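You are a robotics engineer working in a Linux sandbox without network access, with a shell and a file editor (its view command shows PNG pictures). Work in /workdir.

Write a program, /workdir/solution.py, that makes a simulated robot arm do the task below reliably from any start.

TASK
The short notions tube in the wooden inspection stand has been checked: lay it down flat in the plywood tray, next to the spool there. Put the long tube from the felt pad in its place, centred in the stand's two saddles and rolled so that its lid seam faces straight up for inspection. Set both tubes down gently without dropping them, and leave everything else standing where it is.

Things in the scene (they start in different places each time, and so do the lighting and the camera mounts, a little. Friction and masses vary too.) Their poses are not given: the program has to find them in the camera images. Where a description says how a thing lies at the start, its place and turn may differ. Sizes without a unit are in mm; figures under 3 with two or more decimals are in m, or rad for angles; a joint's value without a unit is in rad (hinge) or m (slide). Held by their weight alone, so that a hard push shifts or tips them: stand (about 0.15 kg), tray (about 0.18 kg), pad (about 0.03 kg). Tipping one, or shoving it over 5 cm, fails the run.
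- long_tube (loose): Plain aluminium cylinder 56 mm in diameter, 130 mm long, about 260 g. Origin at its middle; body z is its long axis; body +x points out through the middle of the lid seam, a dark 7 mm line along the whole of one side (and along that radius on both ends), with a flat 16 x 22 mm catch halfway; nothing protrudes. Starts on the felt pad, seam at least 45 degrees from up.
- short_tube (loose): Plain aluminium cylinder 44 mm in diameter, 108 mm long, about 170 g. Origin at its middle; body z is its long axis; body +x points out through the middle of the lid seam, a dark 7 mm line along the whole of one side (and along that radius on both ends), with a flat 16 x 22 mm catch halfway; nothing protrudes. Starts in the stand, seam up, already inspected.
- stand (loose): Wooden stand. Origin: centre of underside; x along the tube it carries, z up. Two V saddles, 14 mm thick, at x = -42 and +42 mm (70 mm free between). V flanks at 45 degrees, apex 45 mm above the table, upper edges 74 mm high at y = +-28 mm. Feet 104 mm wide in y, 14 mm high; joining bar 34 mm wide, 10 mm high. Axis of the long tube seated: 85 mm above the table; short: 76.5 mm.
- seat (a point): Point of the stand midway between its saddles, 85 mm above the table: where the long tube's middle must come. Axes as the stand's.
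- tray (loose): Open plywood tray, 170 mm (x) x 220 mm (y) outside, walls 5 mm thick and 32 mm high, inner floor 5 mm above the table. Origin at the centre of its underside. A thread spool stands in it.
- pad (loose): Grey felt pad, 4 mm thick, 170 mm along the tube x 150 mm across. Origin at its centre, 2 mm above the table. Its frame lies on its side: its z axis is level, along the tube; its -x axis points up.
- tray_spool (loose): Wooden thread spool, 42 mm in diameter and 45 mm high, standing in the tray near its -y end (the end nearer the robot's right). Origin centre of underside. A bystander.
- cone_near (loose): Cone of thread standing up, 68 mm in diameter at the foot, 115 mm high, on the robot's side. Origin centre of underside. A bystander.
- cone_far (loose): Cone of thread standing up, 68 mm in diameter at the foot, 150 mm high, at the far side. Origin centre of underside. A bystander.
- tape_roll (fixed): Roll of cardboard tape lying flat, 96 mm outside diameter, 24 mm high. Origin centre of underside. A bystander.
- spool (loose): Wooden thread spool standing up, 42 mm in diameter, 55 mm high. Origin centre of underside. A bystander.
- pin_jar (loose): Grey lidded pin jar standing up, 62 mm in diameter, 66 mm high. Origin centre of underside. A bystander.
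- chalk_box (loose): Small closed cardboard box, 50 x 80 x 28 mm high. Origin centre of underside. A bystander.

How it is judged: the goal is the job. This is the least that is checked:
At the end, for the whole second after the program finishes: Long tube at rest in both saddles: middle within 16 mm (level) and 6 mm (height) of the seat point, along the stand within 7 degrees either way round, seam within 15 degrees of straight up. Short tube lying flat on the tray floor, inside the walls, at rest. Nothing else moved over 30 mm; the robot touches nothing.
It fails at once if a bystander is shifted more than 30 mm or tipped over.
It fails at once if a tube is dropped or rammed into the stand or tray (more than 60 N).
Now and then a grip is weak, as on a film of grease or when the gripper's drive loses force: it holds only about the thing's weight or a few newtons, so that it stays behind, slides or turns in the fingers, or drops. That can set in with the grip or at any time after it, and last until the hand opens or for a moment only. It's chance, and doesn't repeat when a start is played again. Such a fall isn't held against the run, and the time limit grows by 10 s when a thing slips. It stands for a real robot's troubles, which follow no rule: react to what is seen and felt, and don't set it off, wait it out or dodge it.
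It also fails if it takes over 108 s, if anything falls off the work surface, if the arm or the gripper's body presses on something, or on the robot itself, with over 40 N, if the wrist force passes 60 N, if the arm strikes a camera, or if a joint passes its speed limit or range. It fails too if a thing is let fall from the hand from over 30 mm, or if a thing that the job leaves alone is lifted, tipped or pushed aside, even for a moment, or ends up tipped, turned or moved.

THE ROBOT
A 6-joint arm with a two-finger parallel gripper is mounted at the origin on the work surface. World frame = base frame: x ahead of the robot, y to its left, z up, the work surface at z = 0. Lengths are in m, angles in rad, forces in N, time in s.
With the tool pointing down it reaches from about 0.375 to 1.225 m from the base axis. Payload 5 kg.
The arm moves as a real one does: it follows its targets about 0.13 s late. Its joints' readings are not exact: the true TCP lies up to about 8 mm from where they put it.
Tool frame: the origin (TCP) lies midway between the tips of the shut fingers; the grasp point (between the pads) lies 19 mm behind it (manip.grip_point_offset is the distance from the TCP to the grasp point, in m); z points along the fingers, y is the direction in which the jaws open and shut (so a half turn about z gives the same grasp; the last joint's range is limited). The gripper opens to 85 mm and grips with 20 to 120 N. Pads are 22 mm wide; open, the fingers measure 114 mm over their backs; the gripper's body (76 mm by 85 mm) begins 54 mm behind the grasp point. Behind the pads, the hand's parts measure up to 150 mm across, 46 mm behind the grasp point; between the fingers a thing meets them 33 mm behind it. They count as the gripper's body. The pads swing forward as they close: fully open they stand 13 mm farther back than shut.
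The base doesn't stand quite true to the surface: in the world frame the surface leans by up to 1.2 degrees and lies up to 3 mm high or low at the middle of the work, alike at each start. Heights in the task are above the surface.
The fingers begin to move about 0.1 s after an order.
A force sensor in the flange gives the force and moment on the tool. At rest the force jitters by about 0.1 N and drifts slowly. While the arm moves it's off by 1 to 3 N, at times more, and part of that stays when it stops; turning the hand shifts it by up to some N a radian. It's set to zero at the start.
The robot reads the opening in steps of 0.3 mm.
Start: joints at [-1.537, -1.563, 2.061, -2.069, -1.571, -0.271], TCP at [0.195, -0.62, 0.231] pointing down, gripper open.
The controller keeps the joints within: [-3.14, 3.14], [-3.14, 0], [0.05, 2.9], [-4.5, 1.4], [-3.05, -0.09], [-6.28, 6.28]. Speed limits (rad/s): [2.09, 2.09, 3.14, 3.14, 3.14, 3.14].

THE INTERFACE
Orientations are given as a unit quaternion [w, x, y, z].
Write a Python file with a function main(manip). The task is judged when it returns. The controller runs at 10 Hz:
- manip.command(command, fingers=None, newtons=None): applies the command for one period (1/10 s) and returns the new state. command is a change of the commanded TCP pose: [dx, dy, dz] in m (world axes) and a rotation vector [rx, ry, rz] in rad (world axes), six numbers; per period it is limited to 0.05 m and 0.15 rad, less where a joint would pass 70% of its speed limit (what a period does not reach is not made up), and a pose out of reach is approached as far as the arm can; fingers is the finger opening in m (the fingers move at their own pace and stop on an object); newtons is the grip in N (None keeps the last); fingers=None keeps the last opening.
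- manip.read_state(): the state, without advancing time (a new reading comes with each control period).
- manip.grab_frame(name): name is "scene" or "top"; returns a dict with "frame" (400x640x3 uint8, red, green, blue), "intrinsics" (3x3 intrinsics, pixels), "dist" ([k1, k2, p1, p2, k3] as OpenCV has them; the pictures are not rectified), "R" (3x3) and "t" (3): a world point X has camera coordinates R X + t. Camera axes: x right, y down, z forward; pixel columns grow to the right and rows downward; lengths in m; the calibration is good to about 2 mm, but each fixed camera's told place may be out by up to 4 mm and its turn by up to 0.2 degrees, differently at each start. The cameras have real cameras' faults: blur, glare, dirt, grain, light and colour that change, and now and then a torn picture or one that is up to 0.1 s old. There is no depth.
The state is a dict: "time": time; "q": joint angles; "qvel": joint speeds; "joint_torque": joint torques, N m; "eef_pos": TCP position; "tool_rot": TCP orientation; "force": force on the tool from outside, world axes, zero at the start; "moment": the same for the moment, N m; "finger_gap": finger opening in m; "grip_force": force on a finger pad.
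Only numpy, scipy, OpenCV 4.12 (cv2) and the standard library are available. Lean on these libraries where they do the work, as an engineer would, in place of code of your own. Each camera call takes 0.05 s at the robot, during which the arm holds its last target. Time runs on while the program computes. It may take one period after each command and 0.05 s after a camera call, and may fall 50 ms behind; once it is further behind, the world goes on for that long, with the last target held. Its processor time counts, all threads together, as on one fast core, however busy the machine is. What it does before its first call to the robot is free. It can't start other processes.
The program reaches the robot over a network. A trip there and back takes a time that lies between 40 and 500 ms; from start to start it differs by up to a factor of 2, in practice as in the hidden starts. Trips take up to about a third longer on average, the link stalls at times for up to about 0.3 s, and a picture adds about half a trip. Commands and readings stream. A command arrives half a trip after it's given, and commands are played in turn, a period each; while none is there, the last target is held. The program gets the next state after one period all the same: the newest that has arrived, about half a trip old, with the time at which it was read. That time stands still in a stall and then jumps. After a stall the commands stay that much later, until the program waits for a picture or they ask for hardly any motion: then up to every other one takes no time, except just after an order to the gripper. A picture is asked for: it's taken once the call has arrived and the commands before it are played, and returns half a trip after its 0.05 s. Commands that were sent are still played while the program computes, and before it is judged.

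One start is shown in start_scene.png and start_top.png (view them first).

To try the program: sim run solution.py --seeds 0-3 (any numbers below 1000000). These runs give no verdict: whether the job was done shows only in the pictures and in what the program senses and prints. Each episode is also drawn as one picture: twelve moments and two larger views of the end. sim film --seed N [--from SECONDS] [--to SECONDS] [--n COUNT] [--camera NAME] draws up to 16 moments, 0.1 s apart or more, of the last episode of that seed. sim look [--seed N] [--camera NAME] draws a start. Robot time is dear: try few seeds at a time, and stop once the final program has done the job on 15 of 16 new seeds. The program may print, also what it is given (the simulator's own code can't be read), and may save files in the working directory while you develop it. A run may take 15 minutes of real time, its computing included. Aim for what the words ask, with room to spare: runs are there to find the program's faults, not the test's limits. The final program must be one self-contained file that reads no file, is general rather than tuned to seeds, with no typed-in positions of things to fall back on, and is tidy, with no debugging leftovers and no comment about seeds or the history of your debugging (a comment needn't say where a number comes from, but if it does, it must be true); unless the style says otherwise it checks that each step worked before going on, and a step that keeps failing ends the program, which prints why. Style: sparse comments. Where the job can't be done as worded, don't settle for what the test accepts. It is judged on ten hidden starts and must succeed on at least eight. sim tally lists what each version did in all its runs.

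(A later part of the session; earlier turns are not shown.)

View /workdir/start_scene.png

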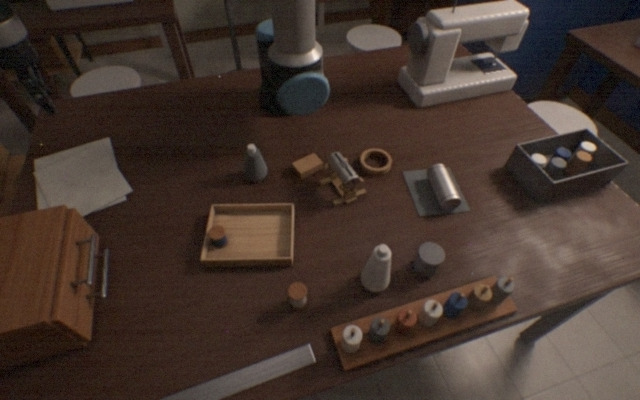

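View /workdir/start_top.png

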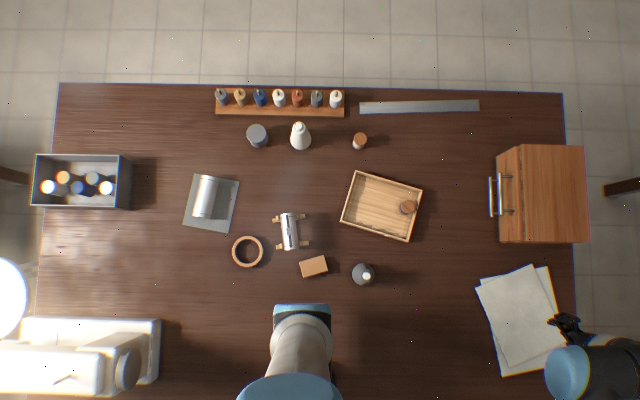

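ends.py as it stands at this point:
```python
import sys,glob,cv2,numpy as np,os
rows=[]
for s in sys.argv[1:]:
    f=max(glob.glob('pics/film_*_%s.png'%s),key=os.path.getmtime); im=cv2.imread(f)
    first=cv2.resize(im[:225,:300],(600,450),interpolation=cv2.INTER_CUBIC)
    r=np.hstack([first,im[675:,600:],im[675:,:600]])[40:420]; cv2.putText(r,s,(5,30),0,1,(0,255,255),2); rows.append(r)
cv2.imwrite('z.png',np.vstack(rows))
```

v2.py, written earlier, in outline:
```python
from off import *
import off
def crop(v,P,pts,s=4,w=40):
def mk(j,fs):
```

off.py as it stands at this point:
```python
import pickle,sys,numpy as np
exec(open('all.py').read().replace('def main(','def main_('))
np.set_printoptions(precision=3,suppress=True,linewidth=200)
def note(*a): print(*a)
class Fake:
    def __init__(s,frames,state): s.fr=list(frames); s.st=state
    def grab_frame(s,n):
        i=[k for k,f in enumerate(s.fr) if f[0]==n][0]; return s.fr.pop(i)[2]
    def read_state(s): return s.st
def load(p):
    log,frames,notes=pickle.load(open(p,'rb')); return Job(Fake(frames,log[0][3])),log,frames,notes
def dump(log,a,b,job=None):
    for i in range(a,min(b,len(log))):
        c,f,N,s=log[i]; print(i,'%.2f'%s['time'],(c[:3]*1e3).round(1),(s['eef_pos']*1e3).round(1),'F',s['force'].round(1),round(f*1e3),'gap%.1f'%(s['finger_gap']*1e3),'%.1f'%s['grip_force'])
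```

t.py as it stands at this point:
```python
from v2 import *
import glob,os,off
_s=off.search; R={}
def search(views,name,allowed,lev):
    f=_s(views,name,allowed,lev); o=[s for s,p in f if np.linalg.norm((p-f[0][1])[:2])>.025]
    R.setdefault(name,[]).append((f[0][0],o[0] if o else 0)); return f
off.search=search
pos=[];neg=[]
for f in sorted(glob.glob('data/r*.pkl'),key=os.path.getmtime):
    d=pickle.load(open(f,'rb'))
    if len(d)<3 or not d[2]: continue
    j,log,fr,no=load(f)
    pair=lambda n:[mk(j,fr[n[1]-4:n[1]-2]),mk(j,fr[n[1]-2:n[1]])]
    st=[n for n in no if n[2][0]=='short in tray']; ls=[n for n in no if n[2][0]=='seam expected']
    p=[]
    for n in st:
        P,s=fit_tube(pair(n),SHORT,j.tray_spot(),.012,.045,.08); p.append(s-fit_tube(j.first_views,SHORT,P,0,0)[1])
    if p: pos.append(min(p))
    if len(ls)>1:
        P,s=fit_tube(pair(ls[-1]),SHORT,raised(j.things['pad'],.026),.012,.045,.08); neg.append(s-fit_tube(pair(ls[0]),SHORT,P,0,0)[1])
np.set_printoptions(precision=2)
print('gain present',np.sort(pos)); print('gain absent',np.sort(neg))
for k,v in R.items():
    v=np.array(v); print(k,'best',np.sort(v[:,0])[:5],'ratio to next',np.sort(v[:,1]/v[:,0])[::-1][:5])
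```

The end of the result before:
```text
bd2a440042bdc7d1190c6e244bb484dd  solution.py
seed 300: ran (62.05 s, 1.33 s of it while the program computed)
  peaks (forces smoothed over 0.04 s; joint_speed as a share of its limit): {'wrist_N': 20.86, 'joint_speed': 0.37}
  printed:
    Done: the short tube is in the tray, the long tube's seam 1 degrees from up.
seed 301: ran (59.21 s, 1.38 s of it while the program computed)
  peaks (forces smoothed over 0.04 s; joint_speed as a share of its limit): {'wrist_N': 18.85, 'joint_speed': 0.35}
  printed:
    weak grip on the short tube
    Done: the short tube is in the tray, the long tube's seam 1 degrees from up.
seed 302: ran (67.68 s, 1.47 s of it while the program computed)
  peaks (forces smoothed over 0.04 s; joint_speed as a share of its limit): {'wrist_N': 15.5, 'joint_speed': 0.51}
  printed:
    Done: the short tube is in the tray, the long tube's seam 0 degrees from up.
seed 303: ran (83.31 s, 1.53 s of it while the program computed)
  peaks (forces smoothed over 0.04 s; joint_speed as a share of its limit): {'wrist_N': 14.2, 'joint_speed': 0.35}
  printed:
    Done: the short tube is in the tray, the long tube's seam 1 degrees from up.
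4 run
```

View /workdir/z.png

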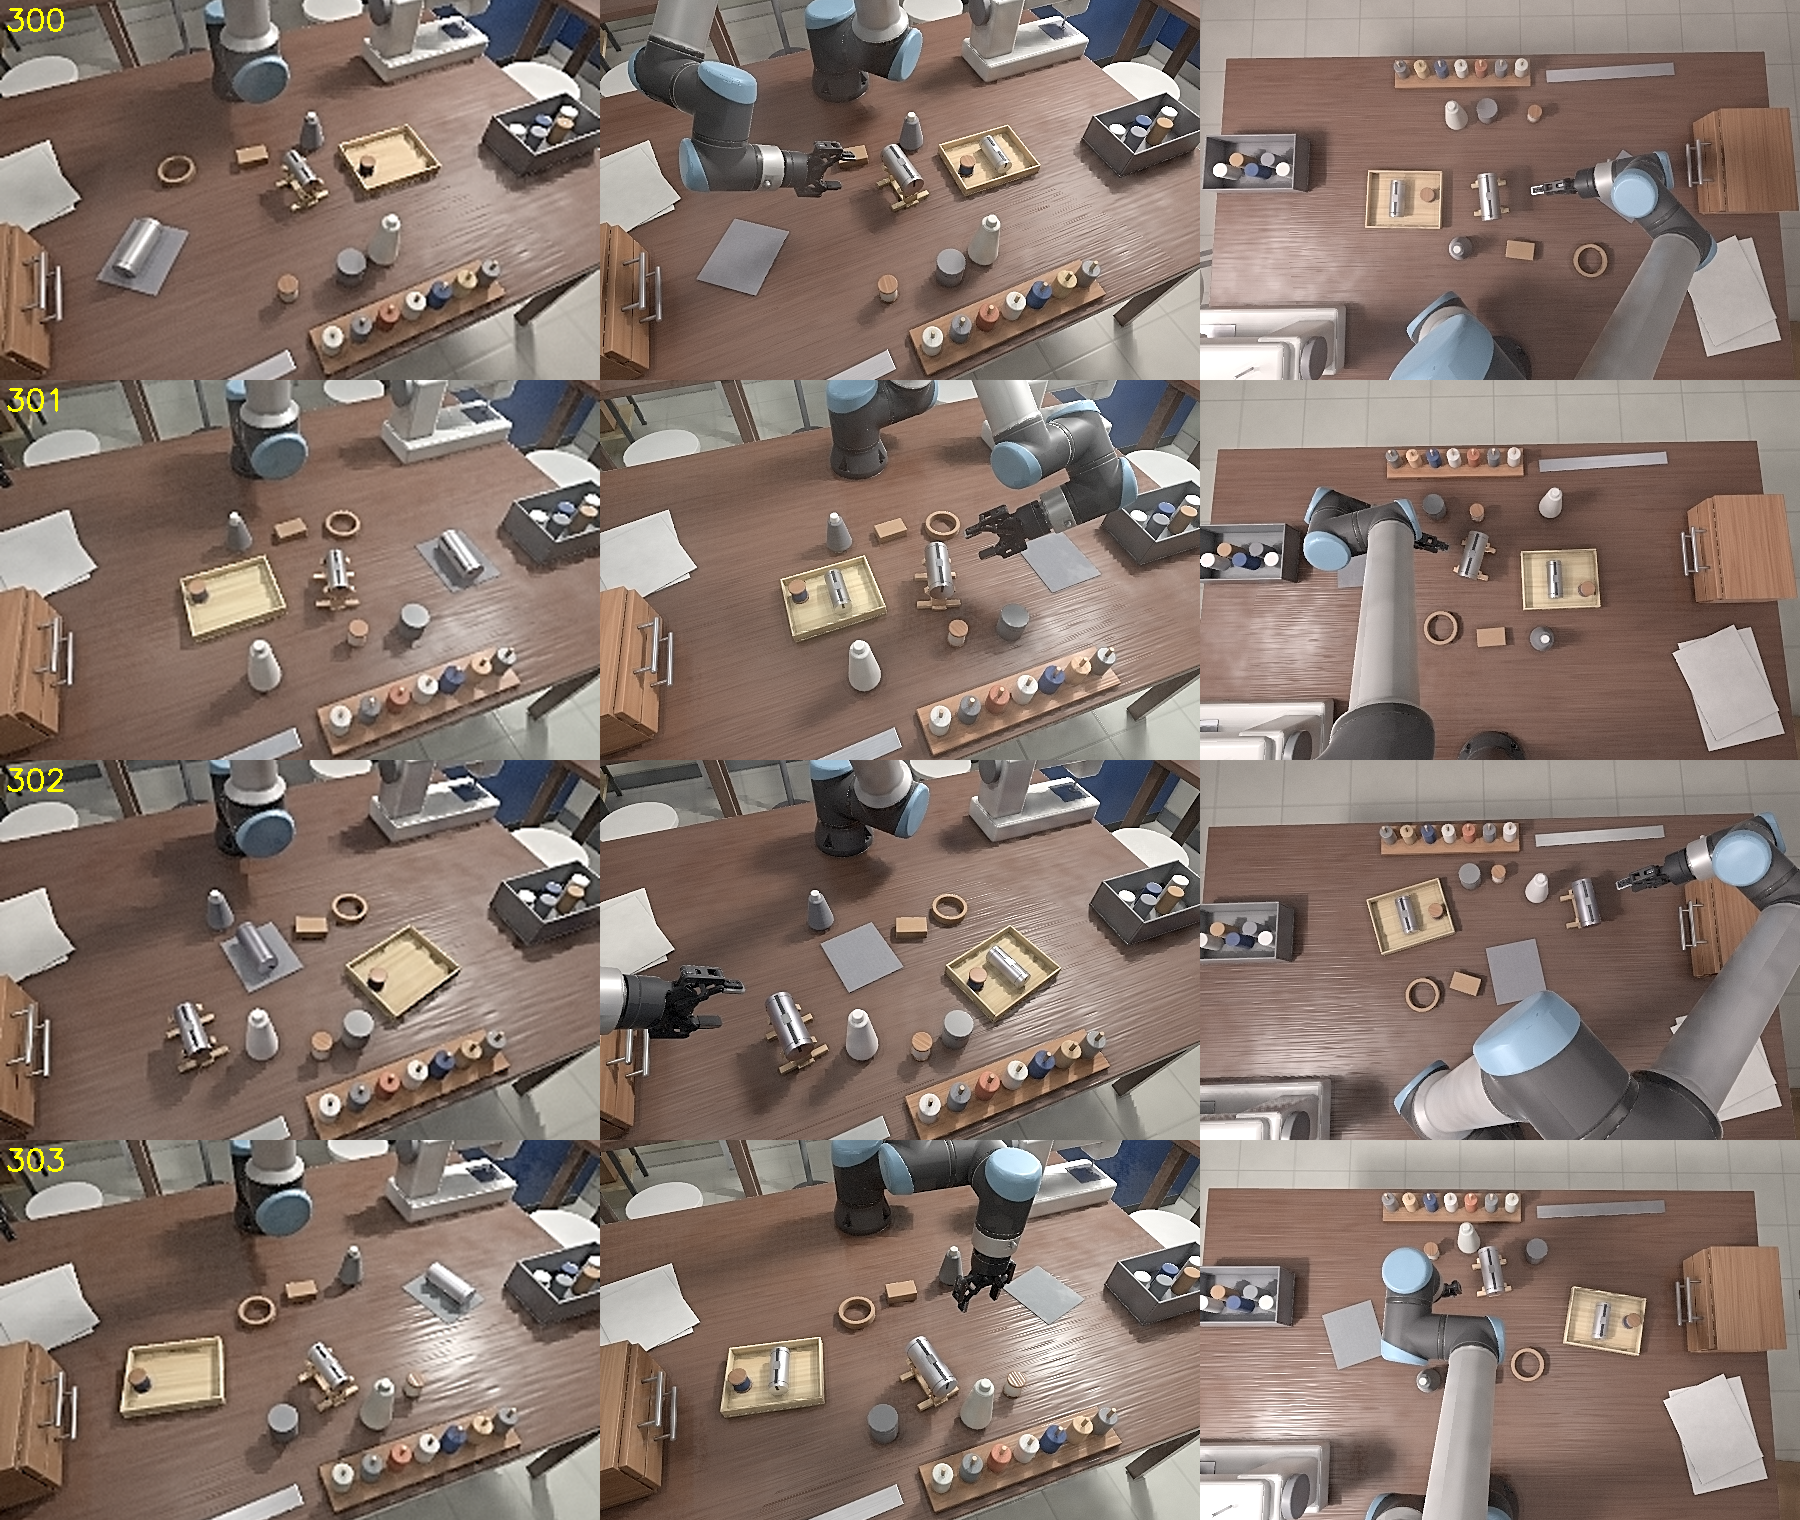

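```bash
cd /workdir && sim run solution.py --seeds 304-307 | grep -v drawn && python3 ends.py 304 305 306 307
```

View /workdir/z.png

```text
seed 304: ran (61.89 s, 1.37 s of it while the program computed)
  peaks (forces smoothed over 0.04 s; joint_speed as a share of its limit): {'wrist_N': 15.38, 'joint_speed': 0.38}
  printed:
    Done: the short tube is in the tray, the long tube's seam -2 degrees from up.
seed 305: ran (70.38 s, 1.38 s of it while the program computed)
  peaks (forces smoothed over 0.04 s; joint_speed as a share of its limit): {'wrist_N': 26.59, 'joint_speed': 0.4}
  printed:
    Done: the short tube is in the tray, the long tube's seam 2 degrees from up.
seed 306: ran (61.53 s, 1.34 s of it while the program computed)
  peaks (forces smoothed over 0.04 s; joint_speed as a share of its limit): {'wrist_N': 32.47, 'joint_speed': 0.53}
  printed:
    Done: the short tube is in the tray, the long tube's seam -2 degrees from up.
seed 307: ran (64.93 s, 1.3 s of it while the program computed)
  peaks (forces smoothed over 0.04 s; joint_speed as a share of its limit): {'wrist_N': 25.5, 'joint_speed': 0.56}
  printed:
    Done: the short tube is in the tray, the long tube's seam -0 degrees from up.
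4 run
```

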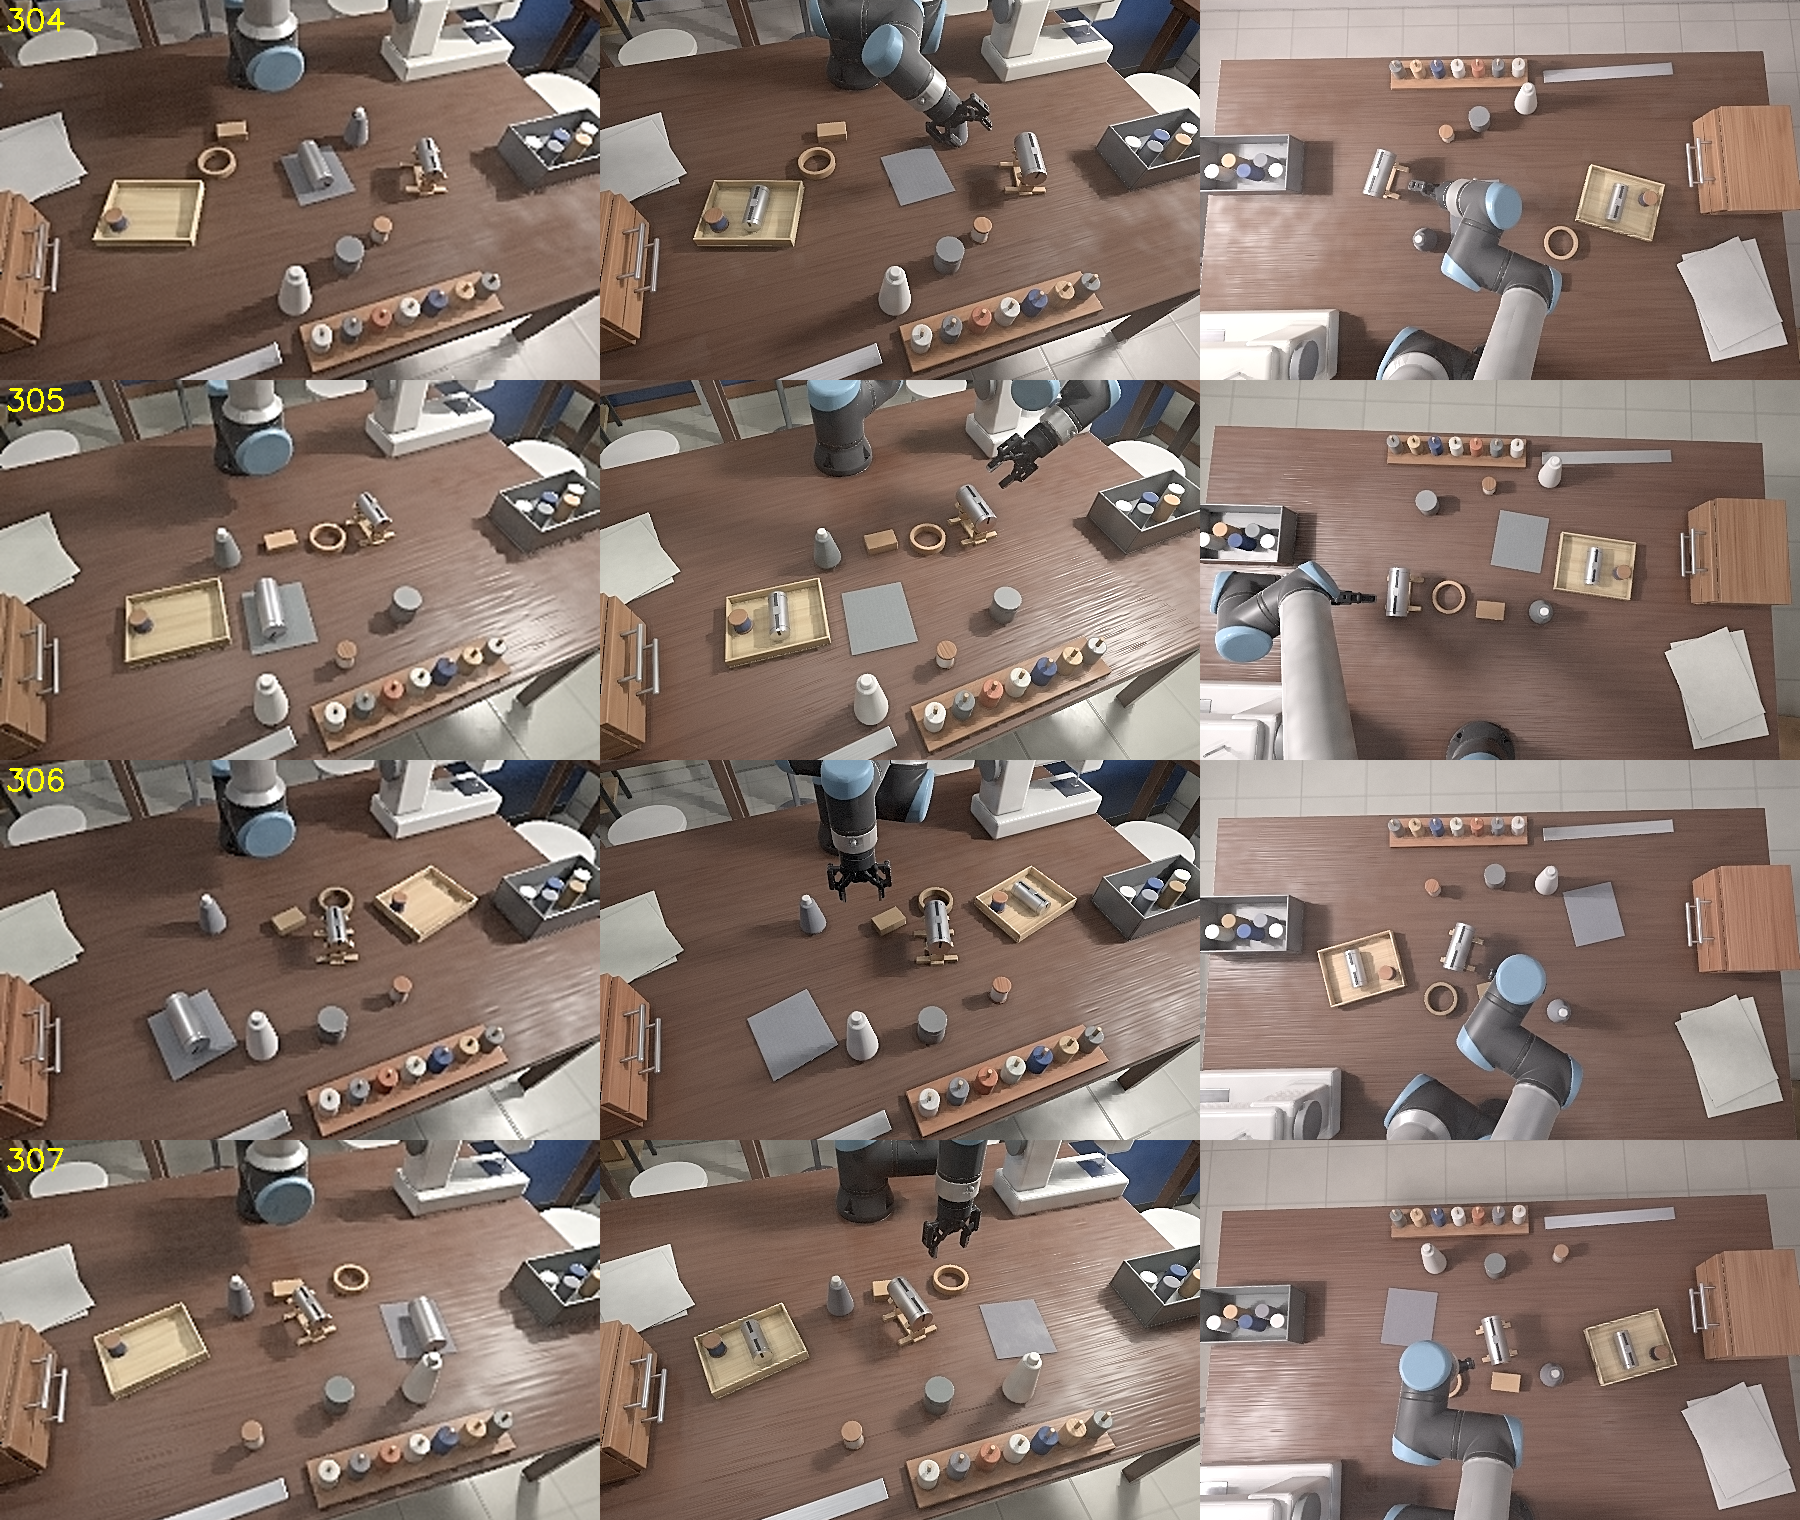

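```bash
cd /workdir && sim run solution.py --seeds 308-311 | grep -v drawn && python3 ends.py 308 309 310 311
```

View /workdir/z.png

```text
seed 308: ran (61.57 s, 1.27 s of it while the program computed)
  peaks (forces smoothed over 0.04 s; joint_speed as a share of its limit): {'wrist_N': 14.16, 'joint_speed': 0.35}
  printed:
    Done: the short tube is in the tray, the long tube's seam 2 degrees from up.
seed 309: ran (65.17 s, 1.36 s of it while the program computed)
  peaks (forces smoothed over 0.04 s; joint_speed as a share of its limit): {'wrist_N': 17.56, 'joint_speed': 0.37}
  printed:
    Done: the short tube is in the tray, the long tube's seam -2 degrees from up.
seed 310: ran (3.78 s, 0.78 s of it while the program computed)
  peaks (forces smoothed over 0.04 s; joint_speed as a share of its limit): {'wrist_N': 0.04, 'joint_speed': 0.0}
  printed:
    Stopped: cannot find the stand
seed 311: ran (67.55 s, 1.37 s of it while the program computed)
  peaks (forces smoothed over 0.04 s; joint_speed as a share of its limit): {'wrist_N': 16.04, 'joint_speed': 0.37}
  printed:
    Done: the short tube is in the tray, the long tube's seam -1 degrees from up.
4 run
Traceback (most recent call last):
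  File "/workdir/ends.py", line 4, in <module>
    f=max(glob.glob('pics/film_*_%s.png'%s),key=os.path.getmtime); im=cv2.imread(f)
ValueError: max() iterable argument is empty
```

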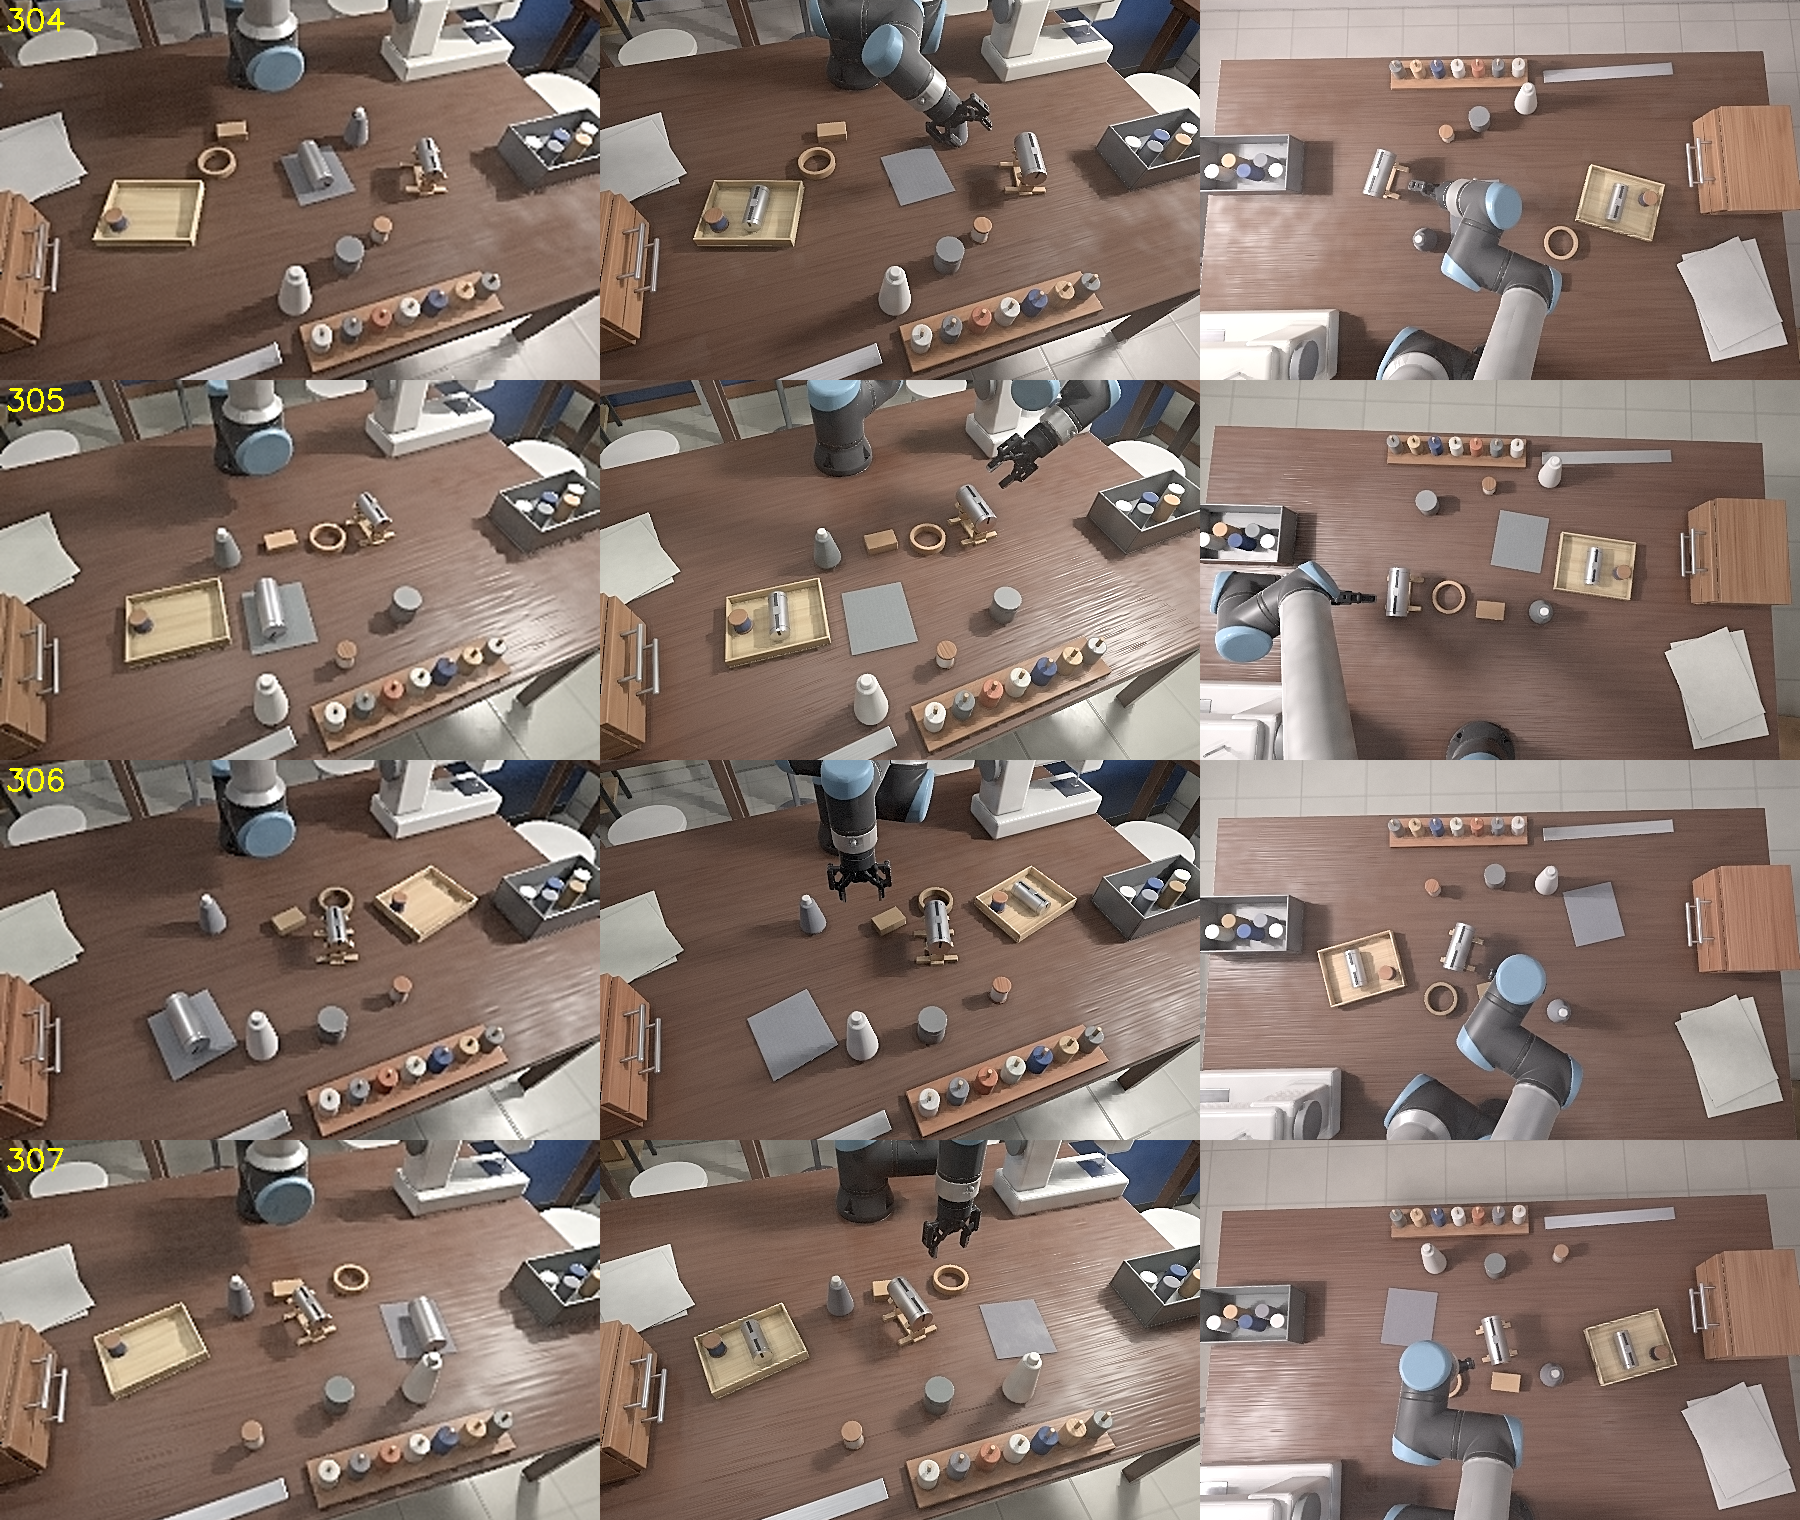

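```bash
cd /workdir && python3 ends.py 308 309 311 && cp z.png z2.png && sim run run.py --seeds 310 | cut -c1-200; sim look --seed 310
```

View /workdir/z2.png

```text
seed 310: ran (3.81 s, 0.81 s of it while the program computed)
  peaks (forces smoothed over 0.04 s; joint_speed as a share of its limit): {'wrist_N': 0.04, 'joint_speed': 0.0}
  printed:
    Stopped: cannot find the stand
    rec data/r-0.0093.pkl
1 run
picture: /workdir/pics/look_1.png
```

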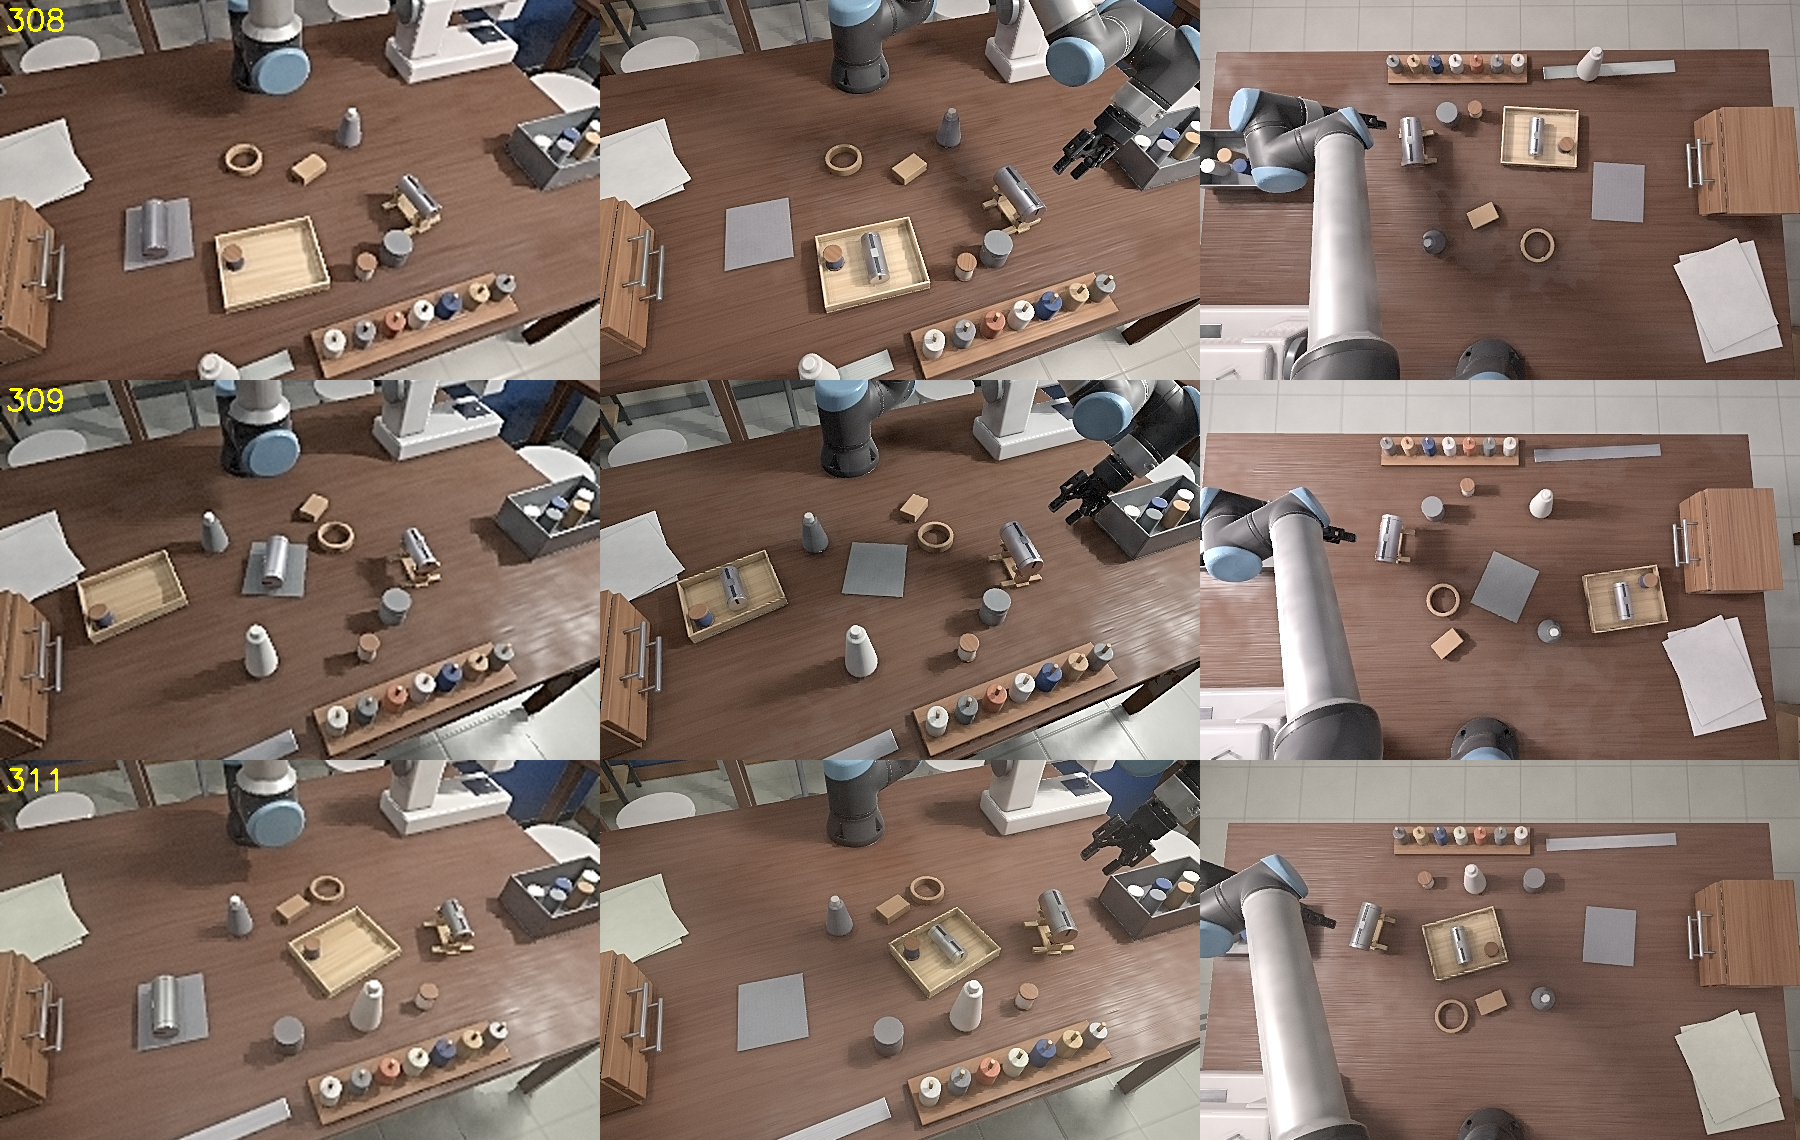

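```bash
cd /workdir && cat > t.py <<'E'
from v2 import *
import off
_s=off.search
def search(views,name,allowed,lev):
    f=_s(views,name,allowed,lev); print(name,[(round(float(s),2),p[[0,1,3]].round(3).tolist()) for s,p in f[:6 if name=='stand' else 2]]); return f
off.search=search
log,fr,no=pickle.load(open('data/r-0.0093.pkl','rb'))
vs=[View([f[2] for f in fr[:3]]),View([f[2] for f in fr[3:6]])]
try: survey(vs)
except Failure as e: print(e)
cv2.imwrite('z.png',np.vstack([cv2.resize(fr[i][2]['frame'][...,::-1],None,fx=2,fy=2) for i in (0,3)]))
E
python3 t.py; ls data | wc -l; ls data | head -60 | tr '\n' ' '; cat chk.py | head -20
```

View /workdir/z.png

```text
tray [(1.12, [0.495, 0.093, 0.0]), (0.6, [0.519, 0.118, -1.571])]
pad [(1.17, [0.561, -0.148, 0.389]), (0.6, [0.533, -0.159, 0.389])]
tape_roll [(1.24, [0.355, -0.18, -1.571]), (0.36, [0.575, 0.3, -1.571])]
chalk_box [(1.32, [0.336, -0.056, -0.511]), (0.82, [0.884, -0.087, -1.577])]
stand [(0.34, [0.569, -0.564, 0.006]), (0.33, [0.6, -0.533, -0.019]), (0.32, [0.573, -0.533, -0.006]), (0.3, [0.866, -0.117, 1.112]), (0.28, [0.86, 0.127, -0.936]), (0.26, [0.597, -0.564, -0.012])]
cannot find the stand
32
g00.pkl g01.pkl g02.pkl g03.pkl g04.pkl g05.pkl g06.pkl g07.pkl g08.pkl g09.pkl r-0.0075.pkl r-0.0093.pkl r-0.0122.pkl r-0.0127.pkl r-0.0167.pkl r-0.0193.pkl r-0.0198.pkl r-0.0216.pkl r-0.0218.pkl r-0.0265.pkl r-0.0283.pkl r-0.0292.pkl r-0.0339.pkl r-0.0400.pkl r-0.0402.pkl r-0.0422.pkl r-0.0445.pkl r-0.0469.pkl r-0.0478.pkl r-0.0480.pkl r-0.0561.pkl r-0.0587.pkl from off import *
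import glob,off
off.note=lambda *a:0
st=pickle.load(open('data/r-0.0469.pkl','rb'))[0][0][3]
os_=off.search; S={}
def sp(v,n,a,l):
    r=os_(v,n,a,l); d=[f for f in r if np.linalg.norm(f[1][:2]-r[0][1][:2])>.015]; S[n]=(r[0][0],d[0][0] if d else 0); return r
off.search=sp
for p in sorted(glob.glob('data/g*.pkl'))+sorted(glob.glob('data/r*.pkl')):
    d=pickle.load(open(p,'rb')); fr=[(c,0,f) for c in d for f in d[c]] if 'g' in p[5] else d[1]
    j=Job(Fake(fr,st)); print(p[5:13],' '.join('%s %.2f/%.2f'%(n[-6:],*v) for n,v in S.items()),[n for n,_ in j.lookalikes]); j.tubes[SHORT]=j.tray_spot(); print('          ',np.degrees(j.tilt_range()),j.room([j.tray_spot()],.066,SHORT),j.things['stand'][[0,1,3]])
```

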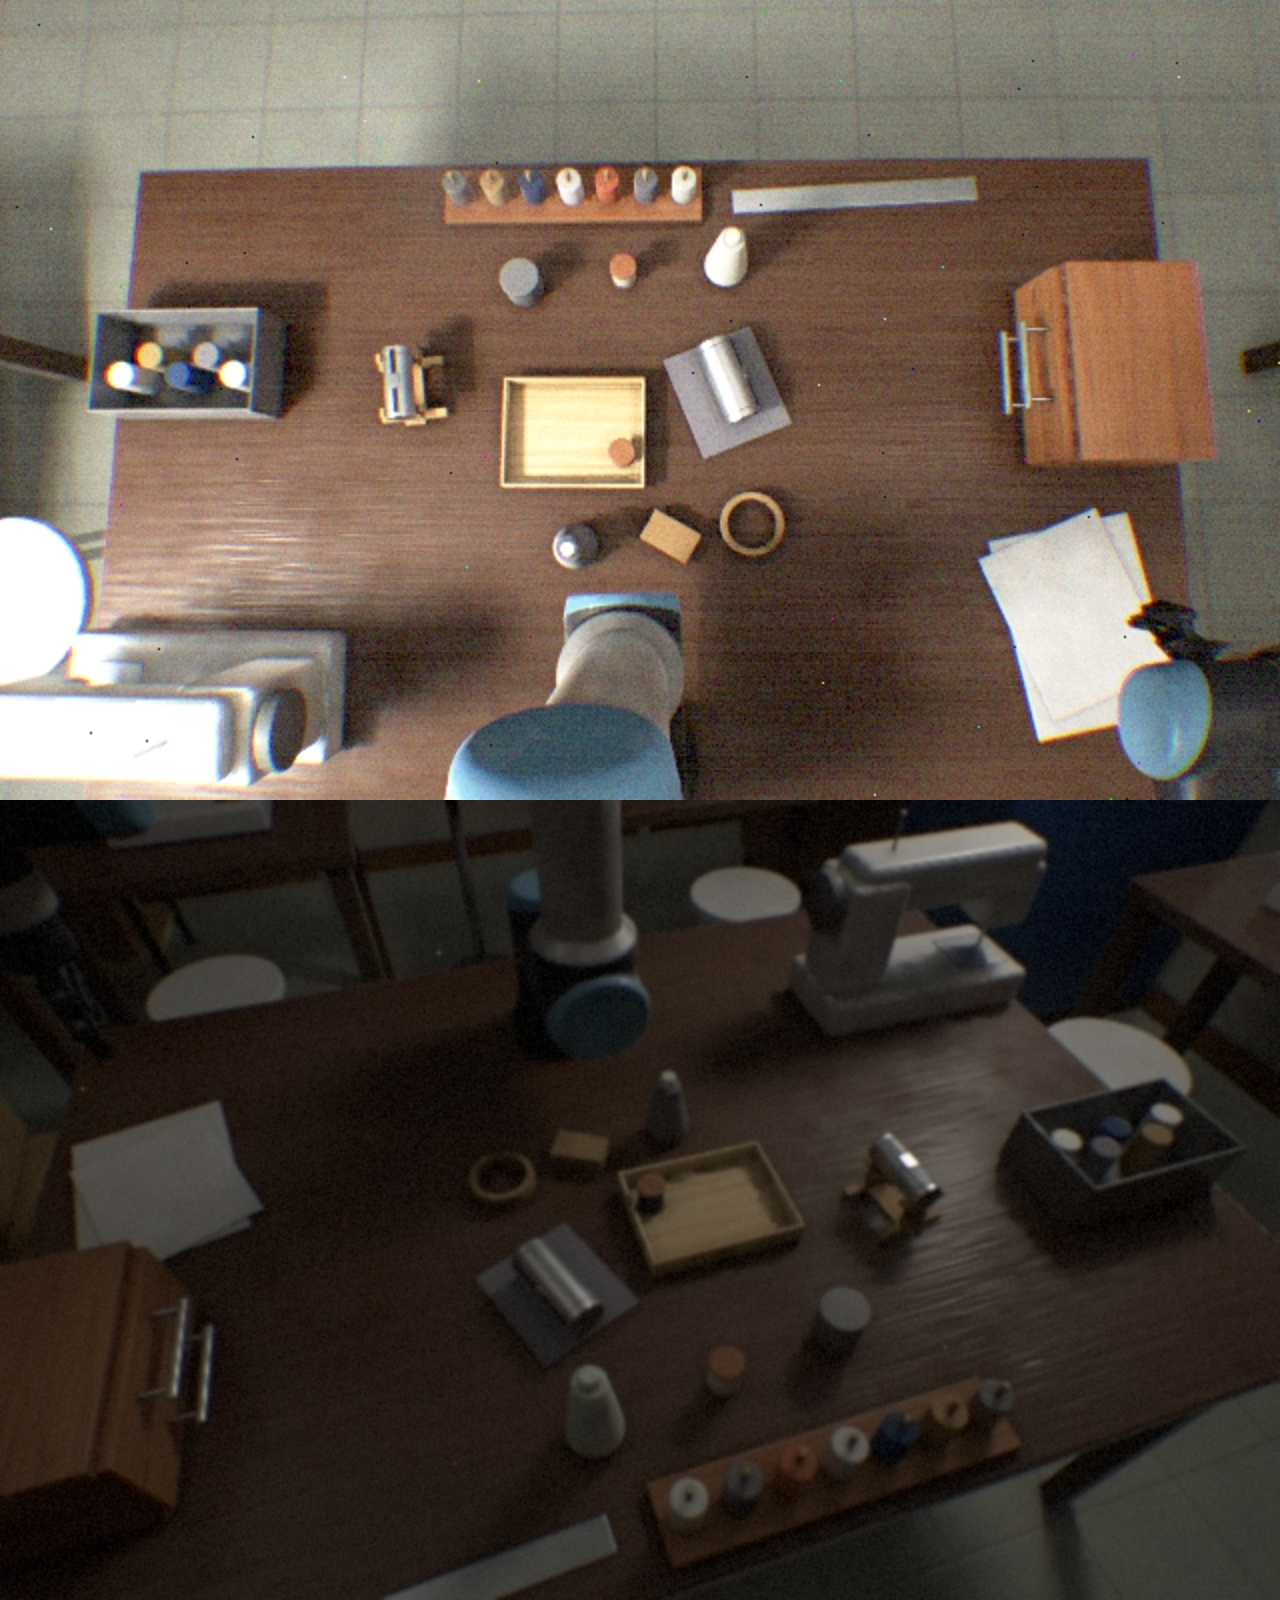

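```bash
cd /workdir && cat > t.py <<'E'
from v2 import *
import off,glob
R={}
def search(views,name,allowed,lev):
    shape=SHAPES[name]; boxy=len(shape.half)==2; turns = 1 if not boxy else 12 if name == "chalk_box" else 20
    C=candidates(views,shape.layers,shape.signed,allowed,turns,40); found=[]
    for pose in C:
        steps=(.003,.003,0,.05*boxy)
        if lev: pose,score=refine(views,shape.edges,shape.signed,pose,steps,3)
        else: pose,score=(np.mean(v,0) for v in zip(*[refine([v],shape.edges,shape.signed,pose,steps,3) for v in views]))
        found.append((score,pose))
    b=max(found,key=lambda f:f[0]); rank=min(i for i,f in enumerate(found) if np.linalg.norm((f[1]-b[1])[:2])<.012 and f[0]>.85*b[0])
    R.setdefault(name,[]).append(rank)
    if name=='stand':
        ok=allowed&(abs(GRID[...,1])<.48)&(GRID[...,0]<.8)
        for k,(vv,al) in {'area':(views,ok),'top':(views[:1],allowed),'top area':(views[:1],ok)}.items():
            C=candidates(vv,shape.layers,True,al,20,40); R.setdefault('stand '+k,[]).append(next((i for i,c in enumerate(C) if np.linalg.norm((c-b[1])[:2])<.012),99))
        R.setdefault('score',[]).append(round(float(b[0]),2))
    R.setdefault('xy '+name,[]).append(b[1][:2])
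    return sorted(found,key=lambda f:-f[0])
off.search=search
for p in sorted(glob.glob('data/g*.pkl'))+sorted(glob.glob('data/r*.pkl')):
    d=pickle.load(open(p,'rb')); fr=[(c,0,f) for c in d for f in d[c]] if 'g' in p[5] else d[1]
    vs=[View([f[2] for f in fr if f[0]==c][:3]) for c in CAMERAS]
    try: off.survey(vs)
    except Failure as e: print(p,e)
for k,v in R.items(): print(k,(np.min(v,0),np.max(v,0)) if k[:2]=='xy' else ' '.join(map(str,v)))
E
time python3 t.py
```

```text
tray 0 0 0 0 0 0 0 0 0 0 0 0 0 0 1 0 0 0 0 0 0 0 0 0 0 0 0 0 0 0 0 0
xy tray (array([ 0.455, -0.389]), array([0.669, 0.397]))
pad 0 0 0 0 0 0 0 0 0 0 0 0 0 0 0 0 0 0 0 0 0 0 0 0 0 0 0 0 0 0 0 0
xy pad (array([ 0.448, -0.425]), array([0.65 , 0.358]))
tape_roll 0 0 0 0 0 0 0 0 0 0 0 0 0 0 0 0 0 0 0 0 0 0 0 0 0 0 0 0 0 0 0 0
xy tape_roll (array([ 0.282, -0.27 ]), array([0.446, 0.198]))
chalk_box 0 0 0 0 0 0 0 0 0 0 0 0 0 0 0 0 0 0 0 0 0 0 0 0 0 0 0 0 0 0 0 0
xy chalk_box (array([ 0.329, -0.056]), array([0.435, 0.118]))
stand 0 0 0 0 0 0 0 0 0 0 0 12 1 0 4 0 0 0 0 0 0 0 0 0 0 0 0 0 0 0 0 0
stand area 0 0 0 0 0 0 0 0 0 0 0 0 0 0 1 0 0 0 0 0 0 0 0 0 0 0 0 0 0 0 0 0
stand top 0 99 0 0 0 0 1 0 0 0 0 0 0 2 0 0 0 0 0 0 0 0 0 0 0 0 0 1 0 0 0 0
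stand top area 0 99 0 0 0 0 0 0 0 0 0 0 0 1 0 0 0 0 0 0 0 0 0 0 0 0 0 0 0 0 0 0
score 1.17 0.78 1.28 1.02 0.97 1.05 0.99 1.1 1.05 1.21 0.85 0.79 0.77 0.84 1.28 1.1 1.27 0.91 1.02 0.97 1.08 1.04 0.84 1.16 1.11 1.21 0.81 0.98 0.87 0.7 1.24 1.21
xy stand (array([ 0.453, -0.298]), array([0.685, 0.38 ]))
cone_far 0 0 0 0 0 0 0 0 0 0 0 0 1 0 1 0 0 0 0 0 0 0 0 0 0 0 0 0 0 0 0 0
xy cone_far (array([ 0.684, -0.192]), array([0.791, 0.29 ]))
cone_near 0 0 0 0 0 1 0 0 0 0 0 0 0 0 1 0 0 0 0 0 0 0 0 0 0 0 0 0 0 0 0 0
xy cone_near (array([ 0.265, -0.201]), array([0.431, 0.278]))
pin_jar 0 0 0 0 0 0 0 0 0 0 0 0 0 0 0 0 0 0 0 0 0 0 0 0 0 0 0 0 0 0 0 0
xy pin_jar (array([ 0.652, -0.199]), array([0.788, 0.21 ]))
tray_spool 0 0 0 0 0 0 0 0 0 1 0 0 0 0 0 0 0 0 0 0 0 0 0 0 0 0 0 0 0 0 0 1
xy tray_spool (array([ 0.443, -0.469]), array([0.691, 0.325]))
spool 0 4 0 0 3 3 6 0 1 1 0 3 5 4 2 4 4 0 3 3 1 1 0 0 0 2 2 6 3 2 0 1
xy spool (array([ 0.689, -0.253]), array([0.893, 0.177]))

real	1m31.745s
user	1m31.631s
sys	0m0.430s
```

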